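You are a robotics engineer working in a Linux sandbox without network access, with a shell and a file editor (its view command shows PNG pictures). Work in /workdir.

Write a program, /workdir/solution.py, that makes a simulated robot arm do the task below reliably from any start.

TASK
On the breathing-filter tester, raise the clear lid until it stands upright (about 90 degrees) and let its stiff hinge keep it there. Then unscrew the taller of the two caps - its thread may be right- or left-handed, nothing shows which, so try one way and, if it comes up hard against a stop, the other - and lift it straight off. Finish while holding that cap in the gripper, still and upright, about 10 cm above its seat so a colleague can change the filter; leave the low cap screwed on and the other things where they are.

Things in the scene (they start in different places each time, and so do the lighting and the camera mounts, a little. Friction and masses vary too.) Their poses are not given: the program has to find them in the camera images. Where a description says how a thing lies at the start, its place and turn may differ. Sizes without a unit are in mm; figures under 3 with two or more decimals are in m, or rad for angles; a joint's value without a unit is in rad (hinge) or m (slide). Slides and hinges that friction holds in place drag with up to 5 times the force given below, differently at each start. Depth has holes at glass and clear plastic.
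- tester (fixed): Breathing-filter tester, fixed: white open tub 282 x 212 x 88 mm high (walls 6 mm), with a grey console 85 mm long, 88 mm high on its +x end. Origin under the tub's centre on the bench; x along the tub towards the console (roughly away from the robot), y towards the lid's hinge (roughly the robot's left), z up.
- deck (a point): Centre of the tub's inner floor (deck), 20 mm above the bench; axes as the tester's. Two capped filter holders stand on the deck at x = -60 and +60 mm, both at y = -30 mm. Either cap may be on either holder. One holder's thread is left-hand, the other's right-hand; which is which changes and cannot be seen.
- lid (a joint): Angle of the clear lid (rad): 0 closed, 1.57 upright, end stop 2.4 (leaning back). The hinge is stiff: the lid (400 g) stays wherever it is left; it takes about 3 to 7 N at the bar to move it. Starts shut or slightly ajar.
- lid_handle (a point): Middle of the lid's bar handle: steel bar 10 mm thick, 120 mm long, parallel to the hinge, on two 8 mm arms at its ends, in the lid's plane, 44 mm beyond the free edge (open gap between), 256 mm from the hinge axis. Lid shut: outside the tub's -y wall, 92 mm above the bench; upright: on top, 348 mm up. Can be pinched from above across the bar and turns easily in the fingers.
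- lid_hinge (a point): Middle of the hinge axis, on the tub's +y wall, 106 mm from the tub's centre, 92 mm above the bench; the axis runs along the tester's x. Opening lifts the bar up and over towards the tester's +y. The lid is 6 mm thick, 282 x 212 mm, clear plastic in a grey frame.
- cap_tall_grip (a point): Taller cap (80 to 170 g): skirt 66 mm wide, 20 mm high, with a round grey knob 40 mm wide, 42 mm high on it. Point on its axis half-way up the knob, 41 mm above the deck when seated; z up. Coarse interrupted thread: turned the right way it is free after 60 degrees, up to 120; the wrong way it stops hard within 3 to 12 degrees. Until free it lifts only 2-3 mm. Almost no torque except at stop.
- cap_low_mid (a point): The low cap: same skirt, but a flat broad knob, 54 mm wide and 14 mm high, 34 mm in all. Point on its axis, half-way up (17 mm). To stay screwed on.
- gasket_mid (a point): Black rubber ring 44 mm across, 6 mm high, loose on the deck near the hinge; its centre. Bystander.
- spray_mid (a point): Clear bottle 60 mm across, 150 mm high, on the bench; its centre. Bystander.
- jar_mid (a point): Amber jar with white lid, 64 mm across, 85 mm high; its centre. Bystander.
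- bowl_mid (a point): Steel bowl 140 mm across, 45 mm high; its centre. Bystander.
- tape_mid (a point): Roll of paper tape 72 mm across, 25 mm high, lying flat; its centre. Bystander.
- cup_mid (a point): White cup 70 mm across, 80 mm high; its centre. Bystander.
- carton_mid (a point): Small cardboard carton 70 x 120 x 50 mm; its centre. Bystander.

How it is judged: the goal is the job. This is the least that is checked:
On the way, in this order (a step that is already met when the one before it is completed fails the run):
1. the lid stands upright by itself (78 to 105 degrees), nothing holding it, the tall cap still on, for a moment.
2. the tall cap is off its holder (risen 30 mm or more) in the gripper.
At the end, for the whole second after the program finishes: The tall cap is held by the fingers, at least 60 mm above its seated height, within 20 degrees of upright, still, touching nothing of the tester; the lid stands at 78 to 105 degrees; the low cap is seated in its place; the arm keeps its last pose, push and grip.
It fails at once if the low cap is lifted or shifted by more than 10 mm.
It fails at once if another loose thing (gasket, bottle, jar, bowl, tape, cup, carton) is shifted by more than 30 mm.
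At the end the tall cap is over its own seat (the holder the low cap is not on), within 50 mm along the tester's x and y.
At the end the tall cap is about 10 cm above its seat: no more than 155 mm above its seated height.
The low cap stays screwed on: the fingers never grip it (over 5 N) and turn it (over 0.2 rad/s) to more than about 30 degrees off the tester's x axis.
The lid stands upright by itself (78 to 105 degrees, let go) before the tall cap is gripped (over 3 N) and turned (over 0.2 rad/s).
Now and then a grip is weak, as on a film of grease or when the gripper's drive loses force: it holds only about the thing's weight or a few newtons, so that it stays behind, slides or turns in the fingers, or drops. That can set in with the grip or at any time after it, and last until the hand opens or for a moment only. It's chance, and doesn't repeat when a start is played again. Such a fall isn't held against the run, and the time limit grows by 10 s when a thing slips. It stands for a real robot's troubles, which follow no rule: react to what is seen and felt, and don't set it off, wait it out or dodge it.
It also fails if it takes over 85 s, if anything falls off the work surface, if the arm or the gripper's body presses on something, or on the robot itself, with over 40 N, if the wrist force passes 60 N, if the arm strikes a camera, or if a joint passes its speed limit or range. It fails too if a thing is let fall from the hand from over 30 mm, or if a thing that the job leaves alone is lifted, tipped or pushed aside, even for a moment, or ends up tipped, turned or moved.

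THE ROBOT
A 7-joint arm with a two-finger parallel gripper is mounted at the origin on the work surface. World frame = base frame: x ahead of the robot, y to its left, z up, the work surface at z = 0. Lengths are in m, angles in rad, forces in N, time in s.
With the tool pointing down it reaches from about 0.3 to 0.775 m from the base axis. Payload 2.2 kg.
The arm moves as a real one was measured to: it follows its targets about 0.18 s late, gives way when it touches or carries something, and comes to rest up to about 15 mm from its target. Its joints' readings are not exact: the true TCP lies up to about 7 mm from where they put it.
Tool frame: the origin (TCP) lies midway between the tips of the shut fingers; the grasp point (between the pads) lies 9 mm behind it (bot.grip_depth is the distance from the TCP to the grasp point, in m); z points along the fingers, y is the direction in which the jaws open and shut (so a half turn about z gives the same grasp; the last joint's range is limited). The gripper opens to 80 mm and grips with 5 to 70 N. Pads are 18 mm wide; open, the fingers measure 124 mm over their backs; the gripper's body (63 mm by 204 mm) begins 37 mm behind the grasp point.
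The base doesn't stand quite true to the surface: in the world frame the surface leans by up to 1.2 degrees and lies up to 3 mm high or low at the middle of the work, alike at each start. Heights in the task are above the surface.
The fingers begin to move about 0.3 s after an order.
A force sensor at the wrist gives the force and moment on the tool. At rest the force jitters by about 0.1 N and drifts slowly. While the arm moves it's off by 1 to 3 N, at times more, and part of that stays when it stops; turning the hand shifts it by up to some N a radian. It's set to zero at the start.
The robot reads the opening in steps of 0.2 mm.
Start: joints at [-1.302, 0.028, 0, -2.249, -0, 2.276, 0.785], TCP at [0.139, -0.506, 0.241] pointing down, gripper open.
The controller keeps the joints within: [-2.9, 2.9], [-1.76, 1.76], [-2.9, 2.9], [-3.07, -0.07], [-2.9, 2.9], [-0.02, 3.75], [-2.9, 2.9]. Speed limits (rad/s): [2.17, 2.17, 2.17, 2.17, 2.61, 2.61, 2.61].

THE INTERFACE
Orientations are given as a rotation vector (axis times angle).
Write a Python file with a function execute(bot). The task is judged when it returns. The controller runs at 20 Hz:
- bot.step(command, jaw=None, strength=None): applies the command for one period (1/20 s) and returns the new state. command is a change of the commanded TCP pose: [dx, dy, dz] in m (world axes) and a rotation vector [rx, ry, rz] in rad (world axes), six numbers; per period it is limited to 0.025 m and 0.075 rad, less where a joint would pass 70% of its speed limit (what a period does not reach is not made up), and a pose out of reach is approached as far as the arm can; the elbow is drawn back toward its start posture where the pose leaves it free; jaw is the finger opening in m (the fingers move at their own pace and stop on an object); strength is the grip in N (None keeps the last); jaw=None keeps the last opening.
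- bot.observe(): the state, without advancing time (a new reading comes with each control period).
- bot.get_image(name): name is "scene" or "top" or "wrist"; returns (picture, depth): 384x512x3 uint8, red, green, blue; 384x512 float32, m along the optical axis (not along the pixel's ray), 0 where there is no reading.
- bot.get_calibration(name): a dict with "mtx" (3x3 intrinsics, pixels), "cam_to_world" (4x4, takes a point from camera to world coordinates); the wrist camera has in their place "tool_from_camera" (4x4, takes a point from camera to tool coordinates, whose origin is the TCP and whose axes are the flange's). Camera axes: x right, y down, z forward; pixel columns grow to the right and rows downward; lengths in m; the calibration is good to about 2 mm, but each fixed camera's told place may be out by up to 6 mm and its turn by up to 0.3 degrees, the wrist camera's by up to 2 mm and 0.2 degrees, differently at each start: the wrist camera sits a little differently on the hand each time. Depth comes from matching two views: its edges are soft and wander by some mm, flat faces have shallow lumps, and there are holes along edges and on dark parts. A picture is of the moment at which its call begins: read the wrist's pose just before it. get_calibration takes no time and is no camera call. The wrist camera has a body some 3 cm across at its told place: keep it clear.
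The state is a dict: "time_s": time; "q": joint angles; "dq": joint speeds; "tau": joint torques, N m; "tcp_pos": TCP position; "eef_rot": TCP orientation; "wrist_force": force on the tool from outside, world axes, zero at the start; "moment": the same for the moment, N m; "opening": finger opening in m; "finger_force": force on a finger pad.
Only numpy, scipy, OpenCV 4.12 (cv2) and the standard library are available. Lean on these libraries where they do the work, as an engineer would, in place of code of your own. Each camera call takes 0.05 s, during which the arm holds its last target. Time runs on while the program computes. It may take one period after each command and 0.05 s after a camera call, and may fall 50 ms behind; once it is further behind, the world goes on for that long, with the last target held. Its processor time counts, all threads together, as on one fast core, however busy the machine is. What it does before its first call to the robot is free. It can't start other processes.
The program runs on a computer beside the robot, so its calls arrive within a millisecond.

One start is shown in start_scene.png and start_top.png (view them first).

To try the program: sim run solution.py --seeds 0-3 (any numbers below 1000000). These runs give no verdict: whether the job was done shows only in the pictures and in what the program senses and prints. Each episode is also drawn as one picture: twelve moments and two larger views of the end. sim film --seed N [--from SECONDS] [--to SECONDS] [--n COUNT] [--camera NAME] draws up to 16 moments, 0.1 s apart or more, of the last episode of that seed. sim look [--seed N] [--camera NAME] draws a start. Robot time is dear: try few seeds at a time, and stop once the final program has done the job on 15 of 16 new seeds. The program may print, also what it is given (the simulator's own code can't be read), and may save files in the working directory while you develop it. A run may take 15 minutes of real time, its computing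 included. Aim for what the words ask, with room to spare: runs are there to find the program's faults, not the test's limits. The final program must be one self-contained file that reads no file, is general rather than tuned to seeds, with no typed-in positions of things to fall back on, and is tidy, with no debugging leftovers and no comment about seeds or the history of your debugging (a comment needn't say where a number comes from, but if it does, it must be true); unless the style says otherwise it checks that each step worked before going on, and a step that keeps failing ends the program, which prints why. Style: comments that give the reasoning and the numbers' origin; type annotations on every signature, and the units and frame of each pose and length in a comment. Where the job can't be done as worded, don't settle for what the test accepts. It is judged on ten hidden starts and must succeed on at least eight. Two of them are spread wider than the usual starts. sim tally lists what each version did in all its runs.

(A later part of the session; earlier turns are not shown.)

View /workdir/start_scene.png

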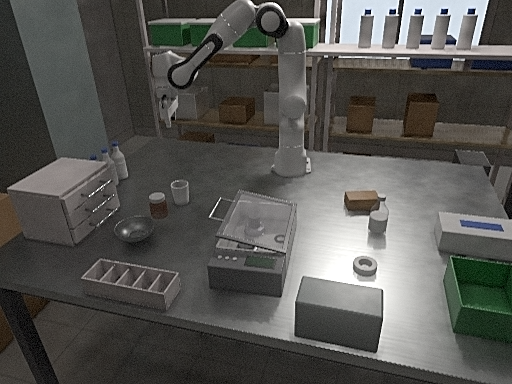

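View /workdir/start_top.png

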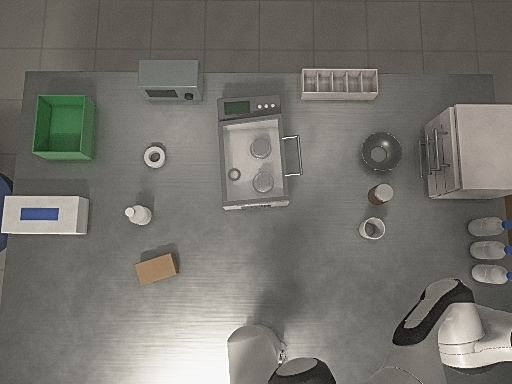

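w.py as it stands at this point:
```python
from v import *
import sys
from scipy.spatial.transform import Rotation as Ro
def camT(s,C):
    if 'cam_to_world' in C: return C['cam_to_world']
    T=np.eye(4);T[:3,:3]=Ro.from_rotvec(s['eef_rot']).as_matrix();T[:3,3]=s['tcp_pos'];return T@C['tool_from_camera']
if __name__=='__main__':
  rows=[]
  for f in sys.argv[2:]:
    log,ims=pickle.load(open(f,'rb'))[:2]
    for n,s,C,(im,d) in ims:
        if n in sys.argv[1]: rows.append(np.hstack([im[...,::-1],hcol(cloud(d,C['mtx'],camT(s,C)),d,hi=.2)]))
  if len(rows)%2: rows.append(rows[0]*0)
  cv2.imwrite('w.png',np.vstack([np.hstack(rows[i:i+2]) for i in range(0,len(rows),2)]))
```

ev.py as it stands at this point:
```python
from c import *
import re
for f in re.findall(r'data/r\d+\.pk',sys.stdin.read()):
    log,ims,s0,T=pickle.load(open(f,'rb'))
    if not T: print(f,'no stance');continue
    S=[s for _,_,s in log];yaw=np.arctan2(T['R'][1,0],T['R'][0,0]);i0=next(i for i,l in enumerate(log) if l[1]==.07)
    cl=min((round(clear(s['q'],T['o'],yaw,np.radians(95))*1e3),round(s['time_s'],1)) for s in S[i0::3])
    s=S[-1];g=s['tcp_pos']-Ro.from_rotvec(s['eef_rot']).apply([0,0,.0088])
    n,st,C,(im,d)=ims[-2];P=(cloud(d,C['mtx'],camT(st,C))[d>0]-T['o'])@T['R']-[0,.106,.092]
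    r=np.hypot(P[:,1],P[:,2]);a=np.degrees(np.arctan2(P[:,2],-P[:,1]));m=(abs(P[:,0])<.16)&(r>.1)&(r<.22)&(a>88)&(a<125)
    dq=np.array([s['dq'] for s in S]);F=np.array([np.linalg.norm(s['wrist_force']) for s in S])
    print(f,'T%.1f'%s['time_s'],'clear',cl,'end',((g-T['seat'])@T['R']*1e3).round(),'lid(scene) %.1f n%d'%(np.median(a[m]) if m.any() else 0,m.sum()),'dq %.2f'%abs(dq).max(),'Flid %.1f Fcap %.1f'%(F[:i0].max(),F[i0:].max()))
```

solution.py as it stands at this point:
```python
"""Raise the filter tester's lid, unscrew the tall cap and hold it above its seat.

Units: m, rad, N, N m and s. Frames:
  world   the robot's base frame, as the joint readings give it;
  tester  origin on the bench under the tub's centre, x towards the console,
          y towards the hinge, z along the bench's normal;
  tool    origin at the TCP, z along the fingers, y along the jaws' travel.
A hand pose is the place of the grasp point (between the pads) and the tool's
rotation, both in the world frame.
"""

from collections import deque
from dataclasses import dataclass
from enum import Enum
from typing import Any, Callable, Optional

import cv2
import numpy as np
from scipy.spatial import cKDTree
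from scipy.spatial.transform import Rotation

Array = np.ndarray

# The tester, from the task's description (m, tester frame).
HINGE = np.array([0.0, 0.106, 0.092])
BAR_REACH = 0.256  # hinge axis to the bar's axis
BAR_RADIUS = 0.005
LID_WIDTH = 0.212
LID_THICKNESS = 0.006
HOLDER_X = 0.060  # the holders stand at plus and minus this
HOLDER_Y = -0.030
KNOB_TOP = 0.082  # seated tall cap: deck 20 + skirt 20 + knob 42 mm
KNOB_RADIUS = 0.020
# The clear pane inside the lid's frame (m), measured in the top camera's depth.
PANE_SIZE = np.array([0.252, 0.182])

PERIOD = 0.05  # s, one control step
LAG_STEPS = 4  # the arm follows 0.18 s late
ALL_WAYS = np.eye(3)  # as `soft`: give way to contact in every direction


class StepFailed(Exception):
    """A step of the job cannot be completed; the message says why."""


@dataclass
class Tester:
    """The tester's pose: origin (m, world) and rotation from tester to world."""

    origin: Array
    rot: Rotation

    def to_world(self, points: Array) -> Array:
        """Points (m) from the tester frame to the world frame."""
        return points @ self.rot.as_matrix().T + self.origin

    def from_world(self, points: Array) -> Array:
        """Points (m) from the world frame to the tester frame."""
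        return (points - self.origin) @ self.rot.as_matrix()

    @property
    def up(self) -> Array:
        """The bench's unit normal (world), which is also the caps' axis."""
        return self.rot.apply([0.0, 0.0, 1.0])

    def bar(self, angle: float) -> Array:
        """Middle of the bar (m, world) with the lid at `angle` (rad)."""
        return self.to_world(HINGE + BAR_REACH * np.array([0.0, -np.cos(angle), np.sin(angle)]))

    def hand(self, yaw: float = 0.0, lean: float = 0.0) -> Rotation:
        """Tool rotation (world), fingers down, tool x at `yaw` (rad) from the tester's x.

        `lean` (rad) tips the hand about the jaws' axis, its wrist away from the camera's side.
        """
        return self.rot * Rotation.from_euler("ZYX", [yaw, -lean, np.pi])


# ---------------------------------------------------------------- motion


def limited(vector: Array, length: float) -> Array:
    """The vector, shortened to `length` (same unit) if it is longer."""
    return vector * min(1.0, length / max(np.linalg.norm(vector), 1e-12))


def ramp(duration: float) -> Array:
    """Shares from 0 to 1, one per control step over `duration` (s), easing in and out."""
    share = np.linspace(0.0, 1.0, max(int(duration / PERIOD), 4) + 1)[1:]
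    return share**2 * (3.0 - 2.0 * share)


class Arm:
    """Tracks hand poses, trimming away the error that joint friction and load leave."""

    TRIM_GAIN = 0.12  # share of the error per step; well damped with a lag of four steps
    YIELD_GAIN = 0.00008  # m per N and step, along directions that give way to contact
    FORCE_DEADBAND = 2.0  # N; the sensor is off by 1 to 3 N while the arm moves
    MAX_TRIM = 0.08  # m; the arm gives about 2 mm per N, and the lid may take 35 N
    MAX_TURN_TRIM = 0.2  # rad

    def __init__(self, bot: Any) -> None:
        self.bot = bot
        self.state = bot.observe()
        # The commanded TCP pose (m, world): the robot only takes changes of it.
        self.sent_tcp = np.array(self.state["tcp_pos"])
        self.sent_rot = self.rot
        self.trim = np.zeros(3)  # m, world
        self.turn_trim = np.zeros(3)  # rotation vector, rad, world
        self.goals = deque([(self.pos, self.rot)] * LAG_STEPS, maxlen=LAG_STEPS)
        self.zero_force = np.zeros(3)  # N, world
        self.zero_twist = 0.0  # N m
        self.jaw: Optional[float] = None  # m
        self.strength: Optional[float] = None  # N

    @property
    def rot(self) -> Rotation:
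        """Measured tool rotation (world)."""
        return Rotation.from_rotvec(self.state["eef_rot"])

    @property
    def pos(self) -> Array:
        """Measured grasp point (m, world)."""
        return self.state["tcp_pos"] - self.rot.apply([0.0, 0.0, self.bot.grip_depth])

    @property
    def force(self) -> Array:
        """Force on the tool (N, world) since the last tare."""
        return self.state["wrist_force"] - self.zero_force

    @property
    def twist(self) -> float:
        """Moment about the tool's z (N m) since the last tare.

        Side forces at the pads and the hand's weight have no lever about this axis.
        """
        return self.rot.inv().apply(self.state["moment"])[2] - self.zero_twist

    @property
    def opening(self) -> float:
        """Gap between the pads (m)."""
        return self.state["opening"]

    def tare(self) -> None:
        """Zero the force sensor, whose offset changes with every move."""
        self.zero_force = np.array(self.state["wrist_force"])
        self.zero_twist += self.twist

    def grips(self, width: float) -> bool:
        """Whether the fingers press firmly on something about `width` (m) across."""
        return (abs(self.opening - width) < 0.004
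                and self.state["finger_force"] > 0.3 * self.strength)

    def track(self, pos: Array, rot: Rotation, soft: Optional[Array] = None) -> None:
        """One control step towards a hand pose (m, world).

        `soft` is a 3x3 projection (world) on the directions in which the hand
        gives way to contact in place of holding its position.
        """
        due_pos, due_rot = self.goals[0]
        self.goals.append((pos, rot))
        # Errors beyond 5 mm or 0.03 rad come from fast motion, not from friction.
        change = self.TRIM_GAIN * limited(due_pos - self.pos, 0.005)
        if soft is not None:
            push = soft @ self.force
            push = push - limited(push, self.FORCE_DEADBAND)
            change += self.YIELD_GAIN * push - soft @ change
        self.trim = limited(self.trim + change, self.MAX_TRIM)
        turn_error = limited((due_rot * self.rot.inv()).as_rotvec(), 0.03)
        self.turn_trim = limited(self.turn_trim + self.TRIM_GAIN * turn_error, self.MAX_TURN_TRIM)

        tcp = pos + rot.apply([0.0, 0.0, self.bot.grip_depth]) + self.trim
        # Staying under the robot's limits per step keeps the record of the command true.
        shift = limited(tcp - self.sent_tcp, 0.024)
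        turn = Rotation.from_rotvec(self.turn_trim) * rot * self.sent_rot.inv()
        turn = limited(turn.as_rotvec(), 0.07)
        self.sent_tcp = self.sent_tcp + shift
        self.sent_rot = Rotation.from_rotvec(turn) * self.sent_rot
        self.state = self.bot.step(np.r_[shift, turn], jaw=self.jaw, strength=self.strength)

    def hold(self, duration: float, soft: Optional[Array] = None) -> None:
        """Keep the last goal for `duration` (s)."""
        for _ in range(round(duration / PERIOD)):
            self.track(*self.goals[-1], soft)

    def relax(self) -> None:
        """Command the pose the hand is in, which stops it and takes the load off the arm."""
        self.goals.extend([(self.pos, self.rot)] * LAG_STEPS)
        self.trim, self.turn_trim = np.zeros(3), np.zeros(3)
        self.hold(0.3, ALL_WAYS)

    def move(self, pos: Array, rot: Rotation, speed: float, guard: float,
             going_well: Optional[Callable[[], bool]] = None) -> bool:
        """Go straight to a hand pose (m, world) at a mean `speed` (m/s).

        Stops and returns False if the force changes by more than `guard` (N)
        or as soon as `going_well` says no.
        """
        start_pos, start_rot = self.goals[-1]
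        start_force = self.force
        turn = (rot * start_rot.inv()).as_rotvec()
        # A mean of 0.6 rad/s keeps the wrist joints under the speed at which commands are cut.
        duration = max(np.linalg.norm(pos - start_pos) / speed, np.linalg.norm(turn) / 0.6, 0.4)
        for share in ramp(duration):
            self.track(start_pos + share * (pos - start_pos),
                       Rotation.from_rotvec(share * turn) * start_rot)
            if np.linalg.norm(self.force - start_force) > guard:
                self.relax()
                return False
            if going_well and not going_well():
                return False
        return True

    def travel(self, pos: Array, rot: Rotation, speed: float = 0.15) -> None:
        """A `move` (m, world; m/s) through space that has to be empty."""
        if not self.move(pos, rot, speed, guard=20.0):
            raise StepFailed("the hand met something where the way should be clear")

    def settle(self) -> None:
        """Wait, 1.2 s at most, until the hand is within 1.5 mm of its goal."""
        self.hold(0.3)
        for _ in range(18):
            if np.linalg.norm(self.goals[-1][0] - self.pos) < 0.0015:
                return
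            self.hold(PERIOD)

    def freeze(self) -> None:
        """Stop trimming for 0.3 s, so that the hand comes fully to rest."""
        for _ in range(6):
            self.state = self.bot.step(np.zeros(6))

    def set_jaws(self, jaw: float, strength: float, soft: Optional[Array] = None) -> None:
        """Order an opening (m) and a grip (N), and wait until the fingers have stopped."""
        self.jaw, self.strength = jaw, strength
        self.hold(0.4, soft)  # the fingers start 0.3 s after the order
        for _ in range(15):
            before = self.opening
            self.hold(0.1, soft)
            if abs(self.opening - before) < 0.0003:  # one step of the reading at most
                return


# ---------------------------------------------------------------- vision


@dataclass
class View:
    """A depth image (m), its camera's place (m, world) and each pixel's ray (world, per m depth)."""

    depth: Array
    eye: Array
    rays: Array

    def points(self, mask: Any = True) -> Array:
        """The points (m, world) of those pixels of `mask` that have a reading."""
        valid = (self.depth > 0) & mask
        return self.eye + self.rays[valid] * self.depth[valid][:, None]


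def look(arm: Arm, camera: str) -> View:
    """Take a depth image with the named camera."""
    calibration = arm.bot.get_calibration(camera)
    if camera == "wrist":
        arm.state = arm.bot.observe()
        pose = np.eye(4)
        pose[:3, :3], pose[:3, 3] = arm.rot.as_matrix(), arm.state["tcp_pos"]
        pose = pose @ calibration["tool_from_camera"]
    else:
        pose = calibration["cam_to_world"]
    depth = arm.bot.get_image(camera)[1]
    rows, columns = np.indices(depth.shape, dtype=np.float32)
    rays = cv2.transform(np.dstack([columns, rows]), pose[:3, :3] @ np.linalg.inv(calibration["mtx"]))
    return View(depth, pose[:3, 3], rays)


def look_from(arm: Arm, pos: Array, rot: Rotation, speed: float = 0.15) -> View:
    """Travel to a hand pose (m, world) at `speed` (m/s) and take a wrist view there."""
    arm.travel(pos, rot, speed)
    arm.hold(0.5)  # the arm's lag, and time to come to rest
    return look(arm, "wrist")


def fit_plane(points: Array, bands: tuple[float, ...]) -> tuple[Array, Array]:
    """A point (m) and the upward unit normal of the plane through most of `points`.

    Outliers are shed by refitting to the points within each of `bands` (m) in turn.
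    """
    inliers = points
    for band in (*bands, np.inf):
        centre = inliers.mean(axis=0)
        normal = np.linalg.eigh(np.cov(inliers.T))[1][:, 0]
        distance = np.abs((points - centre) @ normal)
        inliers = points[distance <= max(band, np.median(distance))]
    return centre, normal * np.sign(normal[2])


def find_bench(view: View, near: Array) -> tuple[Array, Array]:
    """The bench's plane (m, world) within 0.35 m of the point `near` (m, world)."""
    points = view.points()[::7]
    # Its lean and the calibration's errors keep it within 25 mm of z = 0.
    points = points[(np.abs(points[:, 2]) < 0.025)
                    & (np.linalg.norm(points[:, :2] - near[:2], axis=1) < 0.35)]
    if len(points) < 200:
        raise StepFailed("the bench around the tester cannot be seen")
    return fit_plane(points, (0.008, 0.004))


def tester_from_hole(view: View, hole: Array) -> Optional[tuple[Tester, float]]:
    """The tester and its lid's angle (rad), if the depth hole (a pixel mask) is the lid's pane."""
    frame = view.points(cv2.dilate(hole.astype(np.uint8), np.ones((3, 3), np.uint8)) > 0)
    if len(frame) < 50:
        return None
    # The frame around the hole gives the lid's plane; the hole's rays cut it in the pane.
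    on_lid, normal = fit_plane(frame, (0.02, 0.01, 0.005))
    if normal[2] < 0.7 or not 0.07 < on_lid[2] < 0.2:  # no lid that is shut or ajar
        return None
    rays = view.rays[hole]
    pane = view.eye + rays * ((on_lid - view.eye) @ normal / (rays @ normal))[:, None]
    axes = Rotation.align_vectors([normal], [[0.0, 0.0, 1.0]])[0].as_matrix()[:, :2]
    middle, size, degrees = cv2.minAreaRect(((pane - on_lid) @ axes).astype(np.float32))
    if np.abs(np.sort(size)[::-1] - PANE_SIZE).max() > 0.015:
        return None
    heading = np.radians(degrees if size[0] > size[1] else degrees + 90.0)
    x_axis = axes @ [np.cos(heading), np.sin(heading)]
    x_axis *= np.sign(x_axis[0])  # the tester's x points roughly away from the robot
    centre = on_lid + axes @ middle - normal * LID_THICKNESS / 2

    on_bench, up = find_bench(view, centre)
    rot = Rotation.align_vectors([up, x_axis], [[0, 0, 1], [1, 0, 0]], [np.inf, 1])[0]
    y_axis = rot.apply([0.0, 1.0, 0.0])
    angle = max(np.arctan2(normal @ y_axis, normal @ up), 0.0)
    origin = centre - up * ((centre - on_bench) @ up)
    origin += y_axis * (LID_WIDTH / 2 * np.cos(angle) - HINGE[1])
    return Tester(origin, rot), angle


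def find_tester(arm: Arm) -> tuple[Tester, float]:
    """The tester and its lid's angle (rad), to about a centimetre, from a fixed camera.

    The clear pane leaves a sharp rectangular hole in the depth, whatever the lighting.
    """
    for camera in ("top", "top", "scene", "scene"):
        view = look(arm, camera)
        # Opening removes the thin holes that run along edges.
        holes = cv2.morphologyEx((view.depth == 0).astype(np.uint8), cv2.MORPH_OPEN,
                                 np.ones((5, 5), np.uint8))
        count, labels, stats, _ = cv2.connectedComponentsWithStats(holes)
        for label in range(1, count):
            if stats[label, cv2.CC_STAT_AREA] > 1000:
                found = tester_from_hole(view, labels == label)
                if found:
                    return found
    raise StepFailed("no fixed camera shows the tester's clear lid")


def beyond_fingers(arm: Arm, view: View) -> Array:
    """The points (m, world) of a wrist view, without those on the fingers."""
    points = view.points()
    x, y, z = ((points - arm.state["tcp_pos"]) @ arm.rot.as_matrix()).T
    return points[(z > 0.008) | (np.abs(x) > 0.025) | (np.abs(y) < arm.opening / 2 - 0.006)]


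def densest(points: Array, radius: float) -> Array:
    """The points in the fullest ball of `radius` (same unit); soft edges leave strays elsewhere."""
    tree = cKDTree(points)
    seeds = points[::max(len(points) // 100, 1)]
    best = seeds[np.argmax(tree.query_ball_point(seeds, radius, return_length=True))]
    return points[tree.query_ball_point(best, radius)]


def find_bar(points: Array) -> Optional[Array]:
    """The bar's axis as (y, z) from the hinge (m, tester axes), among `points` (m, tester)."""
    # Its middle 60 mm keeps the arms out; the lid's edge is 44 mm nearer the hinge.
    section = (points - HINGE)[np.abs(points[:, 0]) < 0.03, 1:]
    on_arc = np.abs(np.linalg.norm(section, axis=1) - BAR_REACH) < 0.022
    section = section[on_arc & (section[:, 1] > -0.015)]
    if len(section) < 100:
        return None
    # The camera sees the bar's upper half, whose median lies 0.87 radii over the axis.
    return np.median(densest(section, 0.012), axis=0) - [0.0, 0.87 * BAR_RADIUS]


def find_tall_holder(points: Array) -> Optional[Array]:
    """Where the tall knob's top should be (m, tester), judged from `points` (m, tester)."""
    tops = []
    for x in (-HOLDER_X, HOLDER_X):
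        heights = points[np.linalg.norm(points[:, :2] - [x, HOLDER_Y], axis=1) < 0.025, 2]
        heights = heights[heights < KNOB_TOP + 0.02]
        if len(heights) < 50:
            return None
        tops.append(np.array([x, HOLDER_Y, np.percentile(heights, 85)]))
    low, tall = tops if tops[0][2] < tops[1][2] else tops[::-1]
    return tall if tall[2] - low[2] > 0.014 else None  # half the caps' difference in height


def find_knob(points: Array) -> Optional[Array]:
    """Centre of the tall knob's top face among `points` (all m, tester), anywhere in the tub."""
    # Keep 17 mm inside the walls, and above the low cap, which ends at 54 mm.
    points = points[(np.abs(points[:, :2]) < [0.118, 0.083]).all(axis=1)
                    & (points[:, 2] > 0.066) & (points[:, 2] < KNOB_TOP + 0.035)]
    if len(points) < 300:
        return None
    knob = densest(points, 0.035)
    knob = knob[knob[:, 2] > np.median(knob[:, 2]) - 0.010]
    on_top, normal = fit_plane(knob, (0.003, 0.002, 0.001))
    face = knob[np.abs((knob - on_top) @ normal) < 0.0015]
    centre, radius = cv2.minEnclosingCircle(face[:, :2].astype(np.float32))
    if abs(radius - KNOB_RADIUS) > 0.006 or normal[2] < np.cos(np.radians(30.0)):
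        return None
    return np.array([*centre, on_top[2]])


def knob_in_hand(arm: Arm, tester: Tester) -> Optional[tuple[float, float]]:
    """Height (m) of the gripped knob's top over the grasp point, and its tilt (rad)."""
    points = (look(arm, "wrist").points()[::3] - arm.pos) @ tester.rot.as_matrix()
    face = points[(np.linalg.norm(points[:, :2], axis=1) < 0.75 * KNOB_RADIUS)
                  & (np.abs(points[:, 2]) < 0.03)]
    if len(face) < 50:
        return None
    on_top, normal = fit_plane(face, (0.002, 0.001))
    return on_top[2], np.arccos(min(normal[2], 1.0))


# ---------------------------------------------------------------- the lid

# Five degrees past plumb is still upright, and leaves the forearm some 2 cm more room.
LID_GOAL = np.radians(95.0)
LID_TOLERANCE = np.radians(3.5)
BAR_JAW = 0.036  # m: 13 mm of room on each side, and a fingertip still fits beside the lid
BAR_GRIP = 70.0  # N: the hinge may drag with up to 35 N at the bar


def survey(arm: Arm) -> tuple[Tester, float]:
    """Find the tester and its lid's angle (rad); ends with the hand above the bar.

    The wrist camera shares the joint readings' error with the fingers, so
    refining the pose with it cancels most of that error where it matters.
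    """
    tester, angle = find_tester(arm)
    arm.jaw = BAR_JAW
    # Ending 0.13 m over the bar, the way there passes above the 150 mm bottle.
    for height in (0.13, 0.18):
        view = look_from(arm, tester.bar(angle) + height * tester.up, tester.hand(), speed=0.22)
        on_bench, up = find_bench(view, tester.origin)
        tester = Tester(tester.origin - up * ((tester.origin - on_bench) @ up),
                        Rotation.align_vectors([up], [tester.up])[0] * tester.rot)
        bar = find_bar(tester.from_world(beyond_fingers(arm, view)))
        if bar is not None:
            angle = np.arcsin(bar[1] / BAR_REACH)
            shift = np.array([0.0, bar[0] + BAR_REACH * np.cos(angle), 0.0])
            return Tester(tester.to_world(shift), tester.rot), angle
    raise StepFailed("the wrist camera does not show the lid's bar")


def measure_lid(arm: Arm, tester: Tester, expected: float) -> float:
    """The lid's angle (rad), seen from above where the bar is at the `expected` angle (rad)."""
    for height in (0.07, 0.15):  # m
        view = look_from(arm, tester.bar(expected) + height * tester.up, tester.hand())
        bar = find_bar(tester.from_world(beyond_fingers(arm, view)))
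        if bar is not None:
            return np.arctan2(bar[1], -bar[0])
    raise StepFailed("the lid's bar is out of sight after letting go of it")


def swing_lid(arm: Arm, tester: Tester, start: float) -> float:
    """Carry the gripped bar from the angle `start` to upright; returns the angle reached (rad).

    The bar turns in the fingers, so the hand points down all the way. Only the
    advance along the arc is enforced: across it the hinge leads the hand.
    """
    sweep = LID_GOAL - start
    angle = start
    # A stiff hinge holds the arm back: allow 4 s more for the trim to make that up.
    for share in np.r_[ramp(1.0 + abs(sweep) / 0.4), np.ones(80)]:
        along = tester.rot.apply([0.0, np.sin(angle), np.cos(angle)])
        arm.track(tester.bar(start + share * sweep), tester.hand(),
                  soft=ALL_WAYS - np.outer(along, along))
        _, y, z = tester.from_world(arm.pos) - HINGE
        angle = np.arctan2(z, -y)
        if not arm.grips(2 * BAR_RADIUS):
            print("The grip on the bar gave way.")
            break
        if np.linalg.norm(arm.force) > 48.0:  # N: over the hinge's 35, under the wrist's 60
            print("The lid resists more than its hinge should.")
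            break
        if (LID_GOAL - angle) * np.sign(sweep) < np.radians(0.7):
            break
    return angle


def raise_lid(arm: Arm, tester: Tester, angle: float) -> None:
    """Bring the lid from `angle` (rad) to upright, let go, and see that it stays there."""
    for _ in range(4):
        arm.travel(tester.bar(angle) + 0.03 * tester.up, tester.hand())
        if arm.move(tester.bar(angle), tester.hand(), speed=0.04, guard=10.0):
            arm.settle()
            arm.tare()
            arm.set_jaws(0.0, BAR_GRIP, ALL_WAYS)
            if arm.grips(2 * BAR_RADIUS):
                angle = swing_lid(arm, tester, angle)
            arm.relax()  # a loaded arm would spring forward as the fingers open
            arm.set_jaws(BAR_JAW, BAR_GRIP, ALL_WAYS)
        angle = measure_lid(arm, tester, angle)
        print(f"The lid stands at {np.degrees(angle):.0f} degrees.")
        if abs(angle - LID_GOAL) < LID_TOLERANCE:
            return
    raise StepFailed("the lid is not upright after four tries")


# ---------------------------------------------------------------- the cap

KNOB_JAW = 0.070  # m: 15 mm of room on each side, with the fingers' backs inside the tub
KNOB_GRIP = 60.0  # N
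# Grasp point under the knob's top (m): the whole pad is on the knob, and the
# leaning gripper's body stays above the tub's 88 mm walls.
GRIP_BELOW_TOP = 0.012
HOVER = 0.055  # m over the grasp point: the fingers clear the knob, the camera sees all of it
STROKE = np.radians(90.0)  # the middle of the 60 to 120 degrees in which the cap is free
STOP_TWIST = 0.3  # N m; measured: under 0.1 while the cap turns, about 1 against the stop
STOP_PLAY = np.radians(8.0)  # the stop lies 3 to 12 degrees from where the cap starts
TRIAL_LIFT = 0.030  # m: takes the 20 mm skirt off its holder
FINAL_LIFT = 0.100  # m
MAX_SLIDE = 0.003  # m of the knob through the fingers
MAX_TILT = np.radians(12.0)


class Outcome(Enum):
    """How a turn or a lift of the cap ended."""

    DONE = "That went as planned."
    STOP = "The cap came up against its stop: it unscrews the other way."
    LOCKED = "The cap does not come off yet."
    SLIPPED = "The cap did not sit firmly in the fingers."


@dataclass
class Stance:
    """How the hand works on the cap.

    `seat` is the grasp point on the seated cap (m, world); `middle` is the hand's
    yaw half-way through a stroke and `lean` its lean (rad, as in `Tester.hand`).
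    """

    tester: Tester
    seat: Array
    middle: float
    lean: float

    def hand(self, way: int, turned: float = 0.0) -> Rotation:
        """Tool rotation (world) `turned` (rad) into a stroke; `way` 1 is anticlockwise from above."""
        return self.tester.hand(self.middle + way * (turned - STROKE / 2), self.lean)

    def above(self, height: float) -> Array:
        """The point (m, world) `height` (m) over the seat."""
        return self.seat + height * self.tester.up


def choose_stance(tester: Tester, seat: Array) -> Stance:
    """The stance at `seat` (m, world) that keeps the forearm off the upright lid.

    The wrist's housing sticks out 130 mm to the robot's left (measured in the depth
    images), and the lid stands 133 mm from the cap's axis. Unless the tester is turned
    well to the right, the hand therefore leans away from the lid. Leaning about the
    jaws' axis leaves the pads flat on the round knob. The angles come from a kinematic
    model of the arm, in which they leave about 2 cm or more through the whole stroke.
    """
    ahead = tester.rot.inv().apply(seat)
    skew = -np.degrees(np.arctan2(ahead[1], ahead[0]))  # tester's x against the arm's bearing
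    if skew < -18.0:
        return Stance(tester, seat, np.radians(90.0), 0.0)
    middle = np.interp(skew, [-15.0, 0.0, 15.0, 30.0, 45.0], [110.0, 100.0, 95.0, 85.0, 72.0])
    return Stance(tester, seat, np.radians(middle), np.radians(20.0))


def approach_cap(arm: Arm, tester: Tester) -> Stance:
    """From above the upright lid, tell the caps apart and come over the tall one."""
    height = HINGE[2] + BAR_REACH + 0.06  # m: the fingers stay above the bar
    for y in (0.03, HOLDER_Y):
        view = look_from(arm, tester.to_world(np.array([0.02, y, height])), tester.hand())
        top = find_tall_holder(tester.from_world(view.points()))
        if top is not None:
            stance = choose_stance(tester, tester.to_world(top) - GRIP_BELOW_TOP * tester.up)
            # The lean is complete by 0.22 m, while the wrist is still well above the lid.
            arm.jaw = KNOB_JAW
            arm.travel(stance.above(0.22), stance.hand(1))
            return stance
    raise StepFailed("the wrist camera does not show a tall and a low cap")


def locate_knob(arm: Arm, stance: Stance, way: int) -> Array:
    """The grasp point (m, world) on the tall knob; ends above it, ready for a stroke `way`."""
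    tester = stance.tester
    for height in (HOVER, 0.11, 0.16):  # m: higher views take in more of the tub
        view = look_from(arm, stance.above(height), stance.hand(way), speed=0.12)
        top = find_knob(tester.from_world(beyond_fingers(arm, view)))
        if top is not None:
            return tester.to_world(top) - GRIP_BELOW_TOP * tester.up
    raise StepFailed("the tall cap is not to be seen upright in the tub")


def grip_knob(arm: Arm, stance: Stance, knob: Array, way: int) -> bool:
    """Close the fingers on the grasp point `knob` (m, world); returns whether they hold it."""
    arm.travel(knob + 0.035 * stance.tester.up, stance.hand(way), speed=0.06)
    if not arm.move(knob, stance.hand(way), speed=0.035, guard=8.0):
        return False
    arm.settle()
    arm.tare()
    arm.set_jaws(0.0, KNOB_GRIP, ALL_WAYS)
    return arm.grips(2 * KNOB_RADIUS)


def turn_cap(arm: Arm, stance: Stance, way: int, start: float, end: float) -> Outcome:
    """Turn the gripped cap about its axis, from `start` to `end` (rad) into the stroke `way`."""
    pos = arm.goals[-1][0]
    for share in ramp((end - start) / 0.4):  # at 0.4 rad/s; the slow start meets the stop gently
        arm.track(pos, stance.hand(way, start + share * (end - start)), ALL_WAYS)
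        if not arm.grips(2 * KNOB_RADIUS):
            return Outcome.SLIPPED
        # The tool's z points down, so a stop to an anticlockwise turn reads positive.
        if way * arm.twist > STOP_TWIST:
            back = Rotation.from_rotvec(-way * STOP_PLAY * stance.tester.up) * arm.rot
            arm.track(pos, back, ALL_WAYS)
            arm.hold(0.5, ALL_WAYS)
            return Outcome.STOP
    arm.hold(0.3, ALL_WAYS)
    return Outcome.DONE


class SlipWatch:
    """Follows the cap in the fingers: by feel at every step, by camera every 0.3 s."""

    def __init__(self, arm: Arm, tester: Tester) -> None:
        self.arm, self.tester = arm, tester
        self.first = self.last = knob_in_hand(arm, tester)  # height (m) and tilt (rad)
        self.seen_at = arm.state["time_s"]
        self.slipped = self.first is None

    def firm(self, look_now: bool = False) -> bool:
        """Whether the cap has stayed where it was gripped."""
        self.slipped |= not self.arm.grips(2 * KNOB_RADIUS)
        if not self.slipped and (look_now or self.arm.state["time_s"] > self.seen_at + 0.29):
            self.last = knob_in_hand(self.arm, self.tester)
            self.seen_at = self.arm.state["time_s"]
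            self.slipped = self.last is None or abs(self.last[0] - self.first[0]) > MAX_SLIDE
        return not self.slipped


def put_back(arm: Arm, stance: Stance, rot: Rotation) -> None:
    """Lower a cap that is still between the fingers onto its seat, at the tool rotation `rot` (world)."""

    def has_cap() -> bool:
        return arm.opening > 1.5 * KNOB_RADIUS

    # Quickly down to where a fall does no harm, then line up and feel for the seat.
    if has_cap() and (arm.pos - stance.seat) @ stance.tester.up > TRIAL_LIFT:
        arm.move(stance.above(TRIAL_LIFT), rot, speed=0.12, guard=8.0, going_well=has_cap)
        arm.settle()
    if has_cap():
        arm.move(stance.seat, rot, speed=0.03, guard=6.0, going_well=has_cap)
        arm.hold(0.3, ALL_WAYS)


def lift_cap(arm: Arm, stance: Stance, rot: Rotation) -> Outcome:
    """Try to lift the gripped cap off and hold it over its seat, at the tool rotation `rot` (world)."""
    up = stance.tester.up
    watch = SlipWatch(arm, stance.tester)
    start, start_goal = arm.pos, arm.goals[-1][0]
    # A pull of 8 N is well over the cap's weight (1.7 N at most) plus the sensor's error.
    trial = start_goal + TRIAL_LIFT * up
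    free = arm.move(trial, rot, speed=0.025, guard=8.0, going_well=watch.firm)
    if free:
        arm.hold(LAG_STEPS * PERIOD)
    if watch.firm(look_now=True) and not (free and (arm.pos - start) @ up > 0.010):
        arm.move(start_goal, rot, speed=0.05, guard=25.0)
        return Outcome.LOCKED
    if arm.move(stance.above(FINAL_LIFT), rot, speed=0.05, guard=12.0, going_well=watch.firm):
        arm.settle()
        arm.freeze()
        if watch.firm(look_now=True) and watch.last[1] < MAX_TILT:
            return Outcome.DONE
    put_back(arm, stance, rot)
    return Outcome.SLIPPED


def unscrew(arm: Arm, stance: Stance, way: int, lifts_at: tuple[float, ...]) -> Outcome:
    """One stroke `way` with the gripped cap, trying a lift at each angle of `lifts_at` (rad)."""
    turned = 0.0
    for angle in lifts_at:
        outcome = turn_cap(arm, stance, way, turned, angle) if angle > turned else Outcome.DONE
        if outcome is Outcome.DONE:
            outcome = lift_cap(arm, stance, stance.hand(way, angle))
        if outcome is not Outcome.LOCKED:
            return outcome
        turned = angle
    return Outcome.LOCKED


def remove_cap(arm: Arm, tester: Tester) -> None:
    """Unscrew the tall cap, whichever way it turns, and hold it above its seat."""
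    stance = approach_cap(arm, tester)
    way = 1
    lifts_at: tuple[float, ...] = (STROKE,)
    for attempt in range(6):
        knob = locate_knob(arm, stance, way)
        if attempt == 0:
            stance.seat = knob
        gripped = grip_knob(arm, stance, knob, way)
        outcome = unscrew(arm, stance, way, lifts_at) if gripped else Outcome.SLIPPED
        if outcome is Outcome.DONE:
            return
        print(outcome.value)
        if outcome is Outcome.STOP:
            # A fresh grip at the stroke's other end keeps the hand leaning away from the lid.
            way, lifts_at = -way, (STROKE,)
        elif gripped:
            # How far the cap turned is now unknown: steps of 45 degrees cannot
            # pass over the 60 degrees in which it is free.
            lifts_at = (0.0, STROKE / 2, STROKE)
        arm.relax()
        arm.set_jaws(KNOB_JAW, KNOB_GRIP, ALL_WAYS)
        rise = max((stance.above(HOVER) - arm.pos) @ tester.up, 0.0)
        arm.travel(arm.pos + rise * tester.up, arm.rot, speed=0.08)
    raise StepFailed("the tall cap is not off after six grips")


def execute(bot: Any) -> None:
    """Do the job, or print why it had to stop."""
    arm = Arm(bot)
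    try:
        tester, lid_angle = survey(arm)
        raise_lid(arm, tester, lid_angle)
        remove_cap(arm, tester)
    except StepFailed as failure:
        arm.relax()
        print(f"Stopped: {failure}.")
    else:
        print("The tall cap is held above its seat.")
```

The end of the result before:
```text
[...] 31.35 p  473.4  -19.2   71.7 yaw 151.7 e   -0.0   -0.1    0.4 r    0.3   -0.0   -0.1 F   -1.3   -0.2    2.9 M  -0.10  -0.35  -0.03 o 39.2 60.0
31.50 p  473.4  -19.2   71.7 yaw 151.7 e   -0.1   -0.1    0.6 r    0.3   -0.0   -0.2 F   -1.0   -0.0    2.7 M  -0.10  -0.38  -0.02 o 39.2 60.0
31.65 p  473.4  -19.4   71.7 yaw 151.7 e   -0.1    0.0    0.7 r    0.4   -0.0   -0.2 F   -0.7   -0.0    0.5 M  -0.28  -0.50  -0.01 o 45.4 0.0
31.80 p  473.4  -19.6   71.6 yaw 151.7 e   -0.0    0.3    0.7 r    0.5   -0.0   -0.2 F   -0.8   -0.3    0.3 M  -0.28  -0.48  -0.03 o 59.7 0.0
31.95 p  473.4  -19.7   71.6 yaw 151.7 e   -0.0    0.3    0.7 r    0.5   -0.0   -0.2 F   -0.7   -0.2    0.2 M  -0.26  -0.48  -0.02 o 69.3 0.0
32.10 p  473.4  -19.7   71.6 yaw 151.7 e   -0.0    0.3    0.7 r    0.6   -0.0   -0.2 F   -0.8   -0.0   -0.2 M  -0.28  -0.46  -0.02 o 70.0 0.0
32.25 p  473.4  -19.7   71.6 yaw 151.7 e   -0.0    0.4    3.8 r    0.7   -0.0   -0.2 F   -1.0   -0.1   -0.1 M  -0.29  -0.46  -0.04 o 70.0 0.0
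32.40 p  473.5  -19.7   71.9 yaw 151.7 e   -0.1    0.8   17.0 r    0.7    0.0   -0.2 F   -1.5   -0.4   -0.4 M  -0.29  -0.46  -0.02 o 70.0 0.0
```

```bash
cd /workdir; python3 - <<'E'
s=open('solution.py').read()
def rep(a,b):
    global s
    assert s.count(a)==1,a
    s=s.replace(a,b)
rep('''        """Whether the fingers press firmly on something about `width` (m) across."""
''','''        """Whether the fingers press firmly on something about `width` (m) across.

        A sound grip reads the ordered force on the pads; a failing one reads well below it.
        """
''')
rep("> 0.3 * self.strength","> 0.75 * self.strength")
rep('''        turn_error = limited((due_rot * self.rot.inv()).as_rotvec(), 0.03)
        self.turn_trim = limited(self.turn_trim + self.TRIM_GAIN * turn_error, self.MAX_TURN_TRIM)
''','''        if soft is not ALL_WAYS:  # there the tilt's trim would only lever against what is held
            error = limited((due_rot * self.rot.inv()).as_rotvec(), 0.03)
            self.turn_trim = limited(self.turn_trim + self.TRIM_GAIN * error, self.MAX_TURN_TRIM)
''')
rep('''    centre, radius = cv2.minEnclosingCircle(face[:, :2].astype(np.float32))
    if abs(radius - KNOB_RADIUS) > 0.006 or normal[2] < np.cos(np.radians(30.0)):
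        return None
''','''    if len(face) < 200 or normal[2] < np.cos(np.radians(30.0)):
        return None
    outline = cv2.convexHull(face[:, :2].astype(np.float32))
    centre, radius = cv2.minEnclosingCircle(outline)
    # The face is a full disc; the side of a toppled cap would show as a strip.
    if abs(radius - KNOB_RADIUS) > 0.005 or cv2.contourArea(outline) < 0.75 * np.pi * radius**2:
        return None
''')
rep('''        return None
    on_top, normal = fit_plane(face, (0.002, 0.001))
''','''        return None
    face = face[face[:, 2] > np.percentile(face[:, 2], 75) - 0.004]  # without the knob's side
    on_top, normal = fit_plane(face, (0.002, 0.001))
''')
rep('''        angle = np.arctan2(z, -y)
''','''        advance = np.arctan2(z, -y) - angle
        angle += advance
        # The trim answers the hinge's drag, which acts along the arc and so turns with the lid.
        arm.trim = Rotation.from_rotvec(tester.rot.apply([-advance, 0.0, 0.0])).apply(arm.trim)
''')
rep("GRIP_BELOW_TOP = 0.012","GRIP_BELOW_TOP = 0.011")
rep("about 2 cm or more through","some 15 mm or more through")
rep('"""How a turn or a lift of the cap ended."""','"""How a grip, a turn or a lift of the cap ended."""')
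rep('''    STOP = "The cap''','''    BLOCKED = "The fingers met something on their way down to the knob."
    STOP = "The cap''')
rep('''way: int) -> bool:
    """Close the fingers on the grasp point `knob` (m, world); returns whether they hold it."""''','''way: int) -> Outcome:
    """Close the fingers on the grasp point `knob` (m, world), ready for a stroke `way`."""''')
rep('''guard=8.0):
        return False
    arm.settle()''','''guard=8.0):
        return Outcome.BLOCKED
    arm.settle()''')
rep("    return arm.grips(2 * KNOB_RADIUS)\n","    return Outcome.DONE if arm.grips(2 * KNOB_RADIUS) else Outcome.SLIPPED\n")
rep('''        gripped = grip_knob(arm, stance, knob, way)
        outcome = unscrew(arm, stance, way, lifts_at) if gripped else Outcome.SLIPPED
''','''        outcome = grip_knob(arm, stance, knob, way)
        gripped = outcome is Outcome.DONE
        if gripped:
            outcome = unscrew(arm, stance, way, lifts_at)
''')
i=s.index("    # A pull of 8 N is well");j=s.index("    put_back(arm, stance, rot)\n")
s=s[:i]+'''
    def coming() -> bool:
        return watch.firm() and -arm.force @ up < LOCKED_PULL

    free = arm.move(start_goal + TRIAL_LIFT * up, rot, speed=0.025, guard=20.0, going_well=coming)
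    if free:
        arm.hold(LAG_STEPS * PERIOD)
        free = coming() and (arm.pos - start) @ up > 0.010  # m: a locked cap lifts 3 mm at most
    if watch.firm(look_now=True) and not free:
        arm.move(start_goal, rot, speed=0.05, guard=30.0)
        return Outcome.LOCKED
    if watch.firm() and arm.move(stance.above(FINAL_LIFT), rot, speed=0.05, guard=12.0,
                                 going_well=watch.firm):
        arm.freeze()
        if watch.firm(look_now=True) and watch.last[1] < MAX_TILT:
            return Outcome.DONE
'''+s[j:]
rep("FINAL_LIFT = 0.100  # m\n","FINAL_LIFT = 0.100  # m\nLOCKED_PULL = 9.0  # N: well over the cap's weight (1.7 N at most) plus the sensor's error\n")
rep("measured: under 0.1 while the cap turns, about 1 against the stop","measured: up to 0.1 while the cap turns, over 0.6 at the stop")
rep('''for 0.3 s, so that the hand comes fully to rest."""
        for _ in range(6):
            self.state = self.bot.step(np.zeros(6))''','''for 0.4 s, so that the hand comes fully to rest."""
        for _ in range(8):
            self.state = self.bot.step(np.zeros(6), jaw=self.jaw, strength=self.strength)''')
open('solution.py','w').write(s)
E
cat > off.py <<'E'
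from w import *
import solution as S
for f in sorted(glob.glob('data/r*.pk')):
    D=pickle.load(open(f,'rb'))
    if len(D)<4: continue
    log,ims,s0,T=D;t=S.Tester(T['o'],Ro.from_matrix(T['R']));o=[]
    for n,s,C,im in ims:
        if n!='wrist':continue
        class B:
            grip_depth=.0088
            observe=lambda _:s;get_calibration=lambda _,n:C;get_image=lambda _,n:im
        a=S.Arm(B())
        if s['opening']>.065 and s['tcp_pos'][2]<.3:
            k=S.find_knob(t.from_world(S.beyond_fingers(a,S.look(a,'wrist'))));o.append(None if k is None else (k*1e3).round().astype(int).tolist())
        elif '15849815' in f and 27<s['time_s']<29:o.append(np.round(S.knob_in_hand(a,t),3))
    ff=[round(s['finger_force']) for _,j,s in log if j==0 and 1<s['finger_force']<55]
    print(f,o,len(ff),ff[:8])
E
python3 off.py; cat solution.py wrap.py > dev.py; sim run dev.py --seeds 10-17 > out.txt; grep -v '^    [0-9.]*:\|printed\|drawn' out.txt; python3 ev.py < out.txt
```

```text
data/r15430043.pk [[61, -25, 85]] 2 [1, 32]
data/r15441005.pk [None, [65, -23, 84], [65, -25, 82]] 4 [9, 2, 30, 28]
data/r15444373.pk [[-60, -25, 84], [-59, -27, 84]] 3 [6, 29, 29]
data/r15447673.pk [None, [-53, -24, 84], None, [-52, -30, 83]] 3 [7, 29, 30]
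data/r15732846.pk [None, [-57, -24, 85], None, None, None, None, None, None] 6 [3, 3, 2, 2, 2, 29]
data/r15733253.pk [None, [-57, -26, 84], [-61, -27, 85]] 6 [2, 2, 2, 5, 29, 29]
data/r15745627.pk [[-56, -22, 85], [-57, -24, 85], [-42, -32, 90], [-56, -21, 85]] 8 [9, 1, 2, 2, 5, 30, 30, 29]
data/r15785907.pk [[-62, -23, 84], [-59, -22, 84]] 68 [7, 3, 30, 5, 5, 5, 5, 5]
data/r15849815.pk [None, [-53, -27, 84], array([0.009, 0.016]), array([0.009, 0.013]), array([0.009, 0.02 ]), array([0.008, 0.022]), None, [-49, -27, 84], None, [-49, -28, 84], None, [-49, -32, 83], None, [-50, -31, 83]] 206 [5, 30, 45, 35, 34, 34, 34, 34]
data/r15904778.pk [[61, -25, 85], [63, -24, 85]] 4 [1, 32, 31, 32]
data/r15932324.pk [[-60, -25, 84], [-58, -26, 84], [-57, -25, 84], [-57, -25, 84]] 6 [6, 29, 32, 29, 29, 30]
seed 10: ran (42.93 s, 0.08 s of it while the program computed)
  peaks (forces smoothed over 0.04 s; joint_speed as a share of its limit): {'wrist_N': 8.85, 'joint_speed': 0.48}
    The lid stands at 95 degrees.
    tester [ 0.59  -0.005 -0.001] [-16.1   0.1  -1. ] cap [-0.06  -0.03   0.075] mid/lean [109.  20.]
    The cap came up against its stop: it unscrews the other way.
    The tall cap is held above its seat.
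    data/r17203752.pk
seed 11: ran (31.5 s, 0.05 s of it while the program computed)
  peaks (forces smoothed over 0.04 s; joint_speed as a share of its limit): {'wrist_N': 9.36, 'joint_speed': 0.45}
    The lid stands at 95 degrees.
    tester [ 0.469 -0.107 -0.003] [-21.6   0.4  -1.4] cap [-0.06  -0.03   0.075] mid/lean [104.  20.]
    The tall cap is held above its seat.
    data/r17199649.pk
seed 12: ran (47.22 s, 0.07 s of it while the program computed)
  peaks (forces smoothed over 0.04 s; joint_speed as a share of its limit): {'wrist_N': 10.14, 'joint_speed': 0.37}
    The lid stands at 95 degrees.
    tester [0.627 0.083 0.   ] [-14.8  -0.1  -1. ] cap [-0.06  -0.03   0.074] mid/lean [90.  0.]
    The cap did not sit firmly in the fingers.
    The cap came up against its stop: it unscrews the other way.
    The tall cap is held above its seat.
    data/r17211113.pk
seed 13: ran (47.83 s, 0.08 s of it while the program computed)
  peaks (forces smoothed over 0.04 s; joint_speed as a share of its limit): {'wrist_N': 11.33, 'joint_speed': 0.52}
    The lid stands at 95 degrees.
    tester [ 0.583 -0.061 -0.001] [-11.1   0.2  -1.3] cap [-0.06  -0.03   0.075] mid/lean [102.  20.]
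    The cap did not sit firmly in the fingers.
    The cap came up against its stop: it unscrews the other way.
    The tall cap is held above its seat.
    data/r17216218.pk
seed 14: ran (41.4 s)
  peaks (forces smoothed over 0.04 s; joint_speed as a share of its limit): {'wrist_N': 9.64, 'joint_speed': 0.52}
    The lid stands at 95 degrees.
    tester [ 0.556 -0.046 -0.   ] [16.7  0.7 -0.9] cap [ 0.06  -0.03   0.075] mid/lean [90. 20.]
    The cap came up against its stop: it unscrews the other way.
    The tall cap is held above its seat.
    data/r17260015.pk
seed 15: ran (30.55 s, 0.05 s of it while the program computed)
  peaks (forces smoothed over 0.04 s; joint_speed as a share of its limit): {'wrist_N': 9.25, 'joint_speed': 0.35}
    The lid stands at 95 degrees.
    tester [0.556 0.148 0.002] [-20.8  -0.1  -0.9] cap [-0.06  -0.03   0.074] mid/lean [90.  0.]
    The tall cap is held above its seat.
    data/r17257359.pk
seed 16: ran (40.2 s)
  peaks (forces smoothed over 0.04 s; joint_speed as a share of its limit): {'wrist_N': 8.88, 'joint_speed': 0.48}
    The lid stands at 95 degrees.
    tester [0.517 0.018 0.001] [-7.   0.4 -1.2] cap [-0.06  -0.03   0.075] mid/lean [104.  20.]
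    The cap came up against its stop: it unscrews the other way.
    The tall cap is held above its seat.
    data/r17268185.pk
seed 17: ran (39.3 s, 0.05 s of it while the program computed)
  peaks (forces smoothed over 0.04 s; joint_speed as a share of its limit): {'wrist_N': 11.28, 'joint_speed': 0.53}
    The lid stands at 95 degrees.
    tester [ 0.485 -0.137 -0.002] [-6.1  0.6 -1.2] cap [-0.06  -0.03   0.075] mid/lean [95. 20.]
    The cap did not sit firmly in the fingers.
    The tall cap is held above its seat.
    data/r17275743.pk
8 run
data/r17203752.pk T41.4 clear (39, 29.6) end [ -1.  -1. 100.] lid(scene) 98.2 n330 dq 1.26 Flid 11.1 Fcap 5.6
data/r17199649.pk T29.9 clear (30, 20.1) end [ -1.  -1. 101.] lid(scene) 95.3 n308 dq 1.18 Flid 11.5 Fcap 6.3
data/r17211113.pk T45.6 clear (28, 39.5) end [ -2.  -0. 100.] lid(scene) 97.3 n346 dq 0.98 Flid 10.6 Fcap 10.2
data/r17216218.pk T46.2 clear (26, 25.5) end [ -2.  -1. 100.] lid(scene) 97.9 n272 dq 1.35 Flid 10.6 Fcap 11.6
data/r17260015.pk T39.9 clear (18, 18.8) end [ -1.   1. 100.] lid(scene) 97.9 n143 dq 1.36 Flid 10.1 Fcap 8.8
data/r17257359.pk T29.0 clear (20, 23.4) end [ -2.  -2. 100.] lid(scene) 97.2 n313 dq 0.92 Flid 14.0 Fcap 3.3
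data/r17268185.pk T38.7 clear (25, 23.9) end [ -2.  -0. 101.] lid(scene) 98.6 n201 dq 1.26 Flid 10.5 Fcap 6.4
data/r17275743.pk T37.8 clear (22, 25.7) end [ -1.  -0. 101.] lid(scene) 97.7 n243 dq 1.38 Flid 13.5 Fcap 11.7
```

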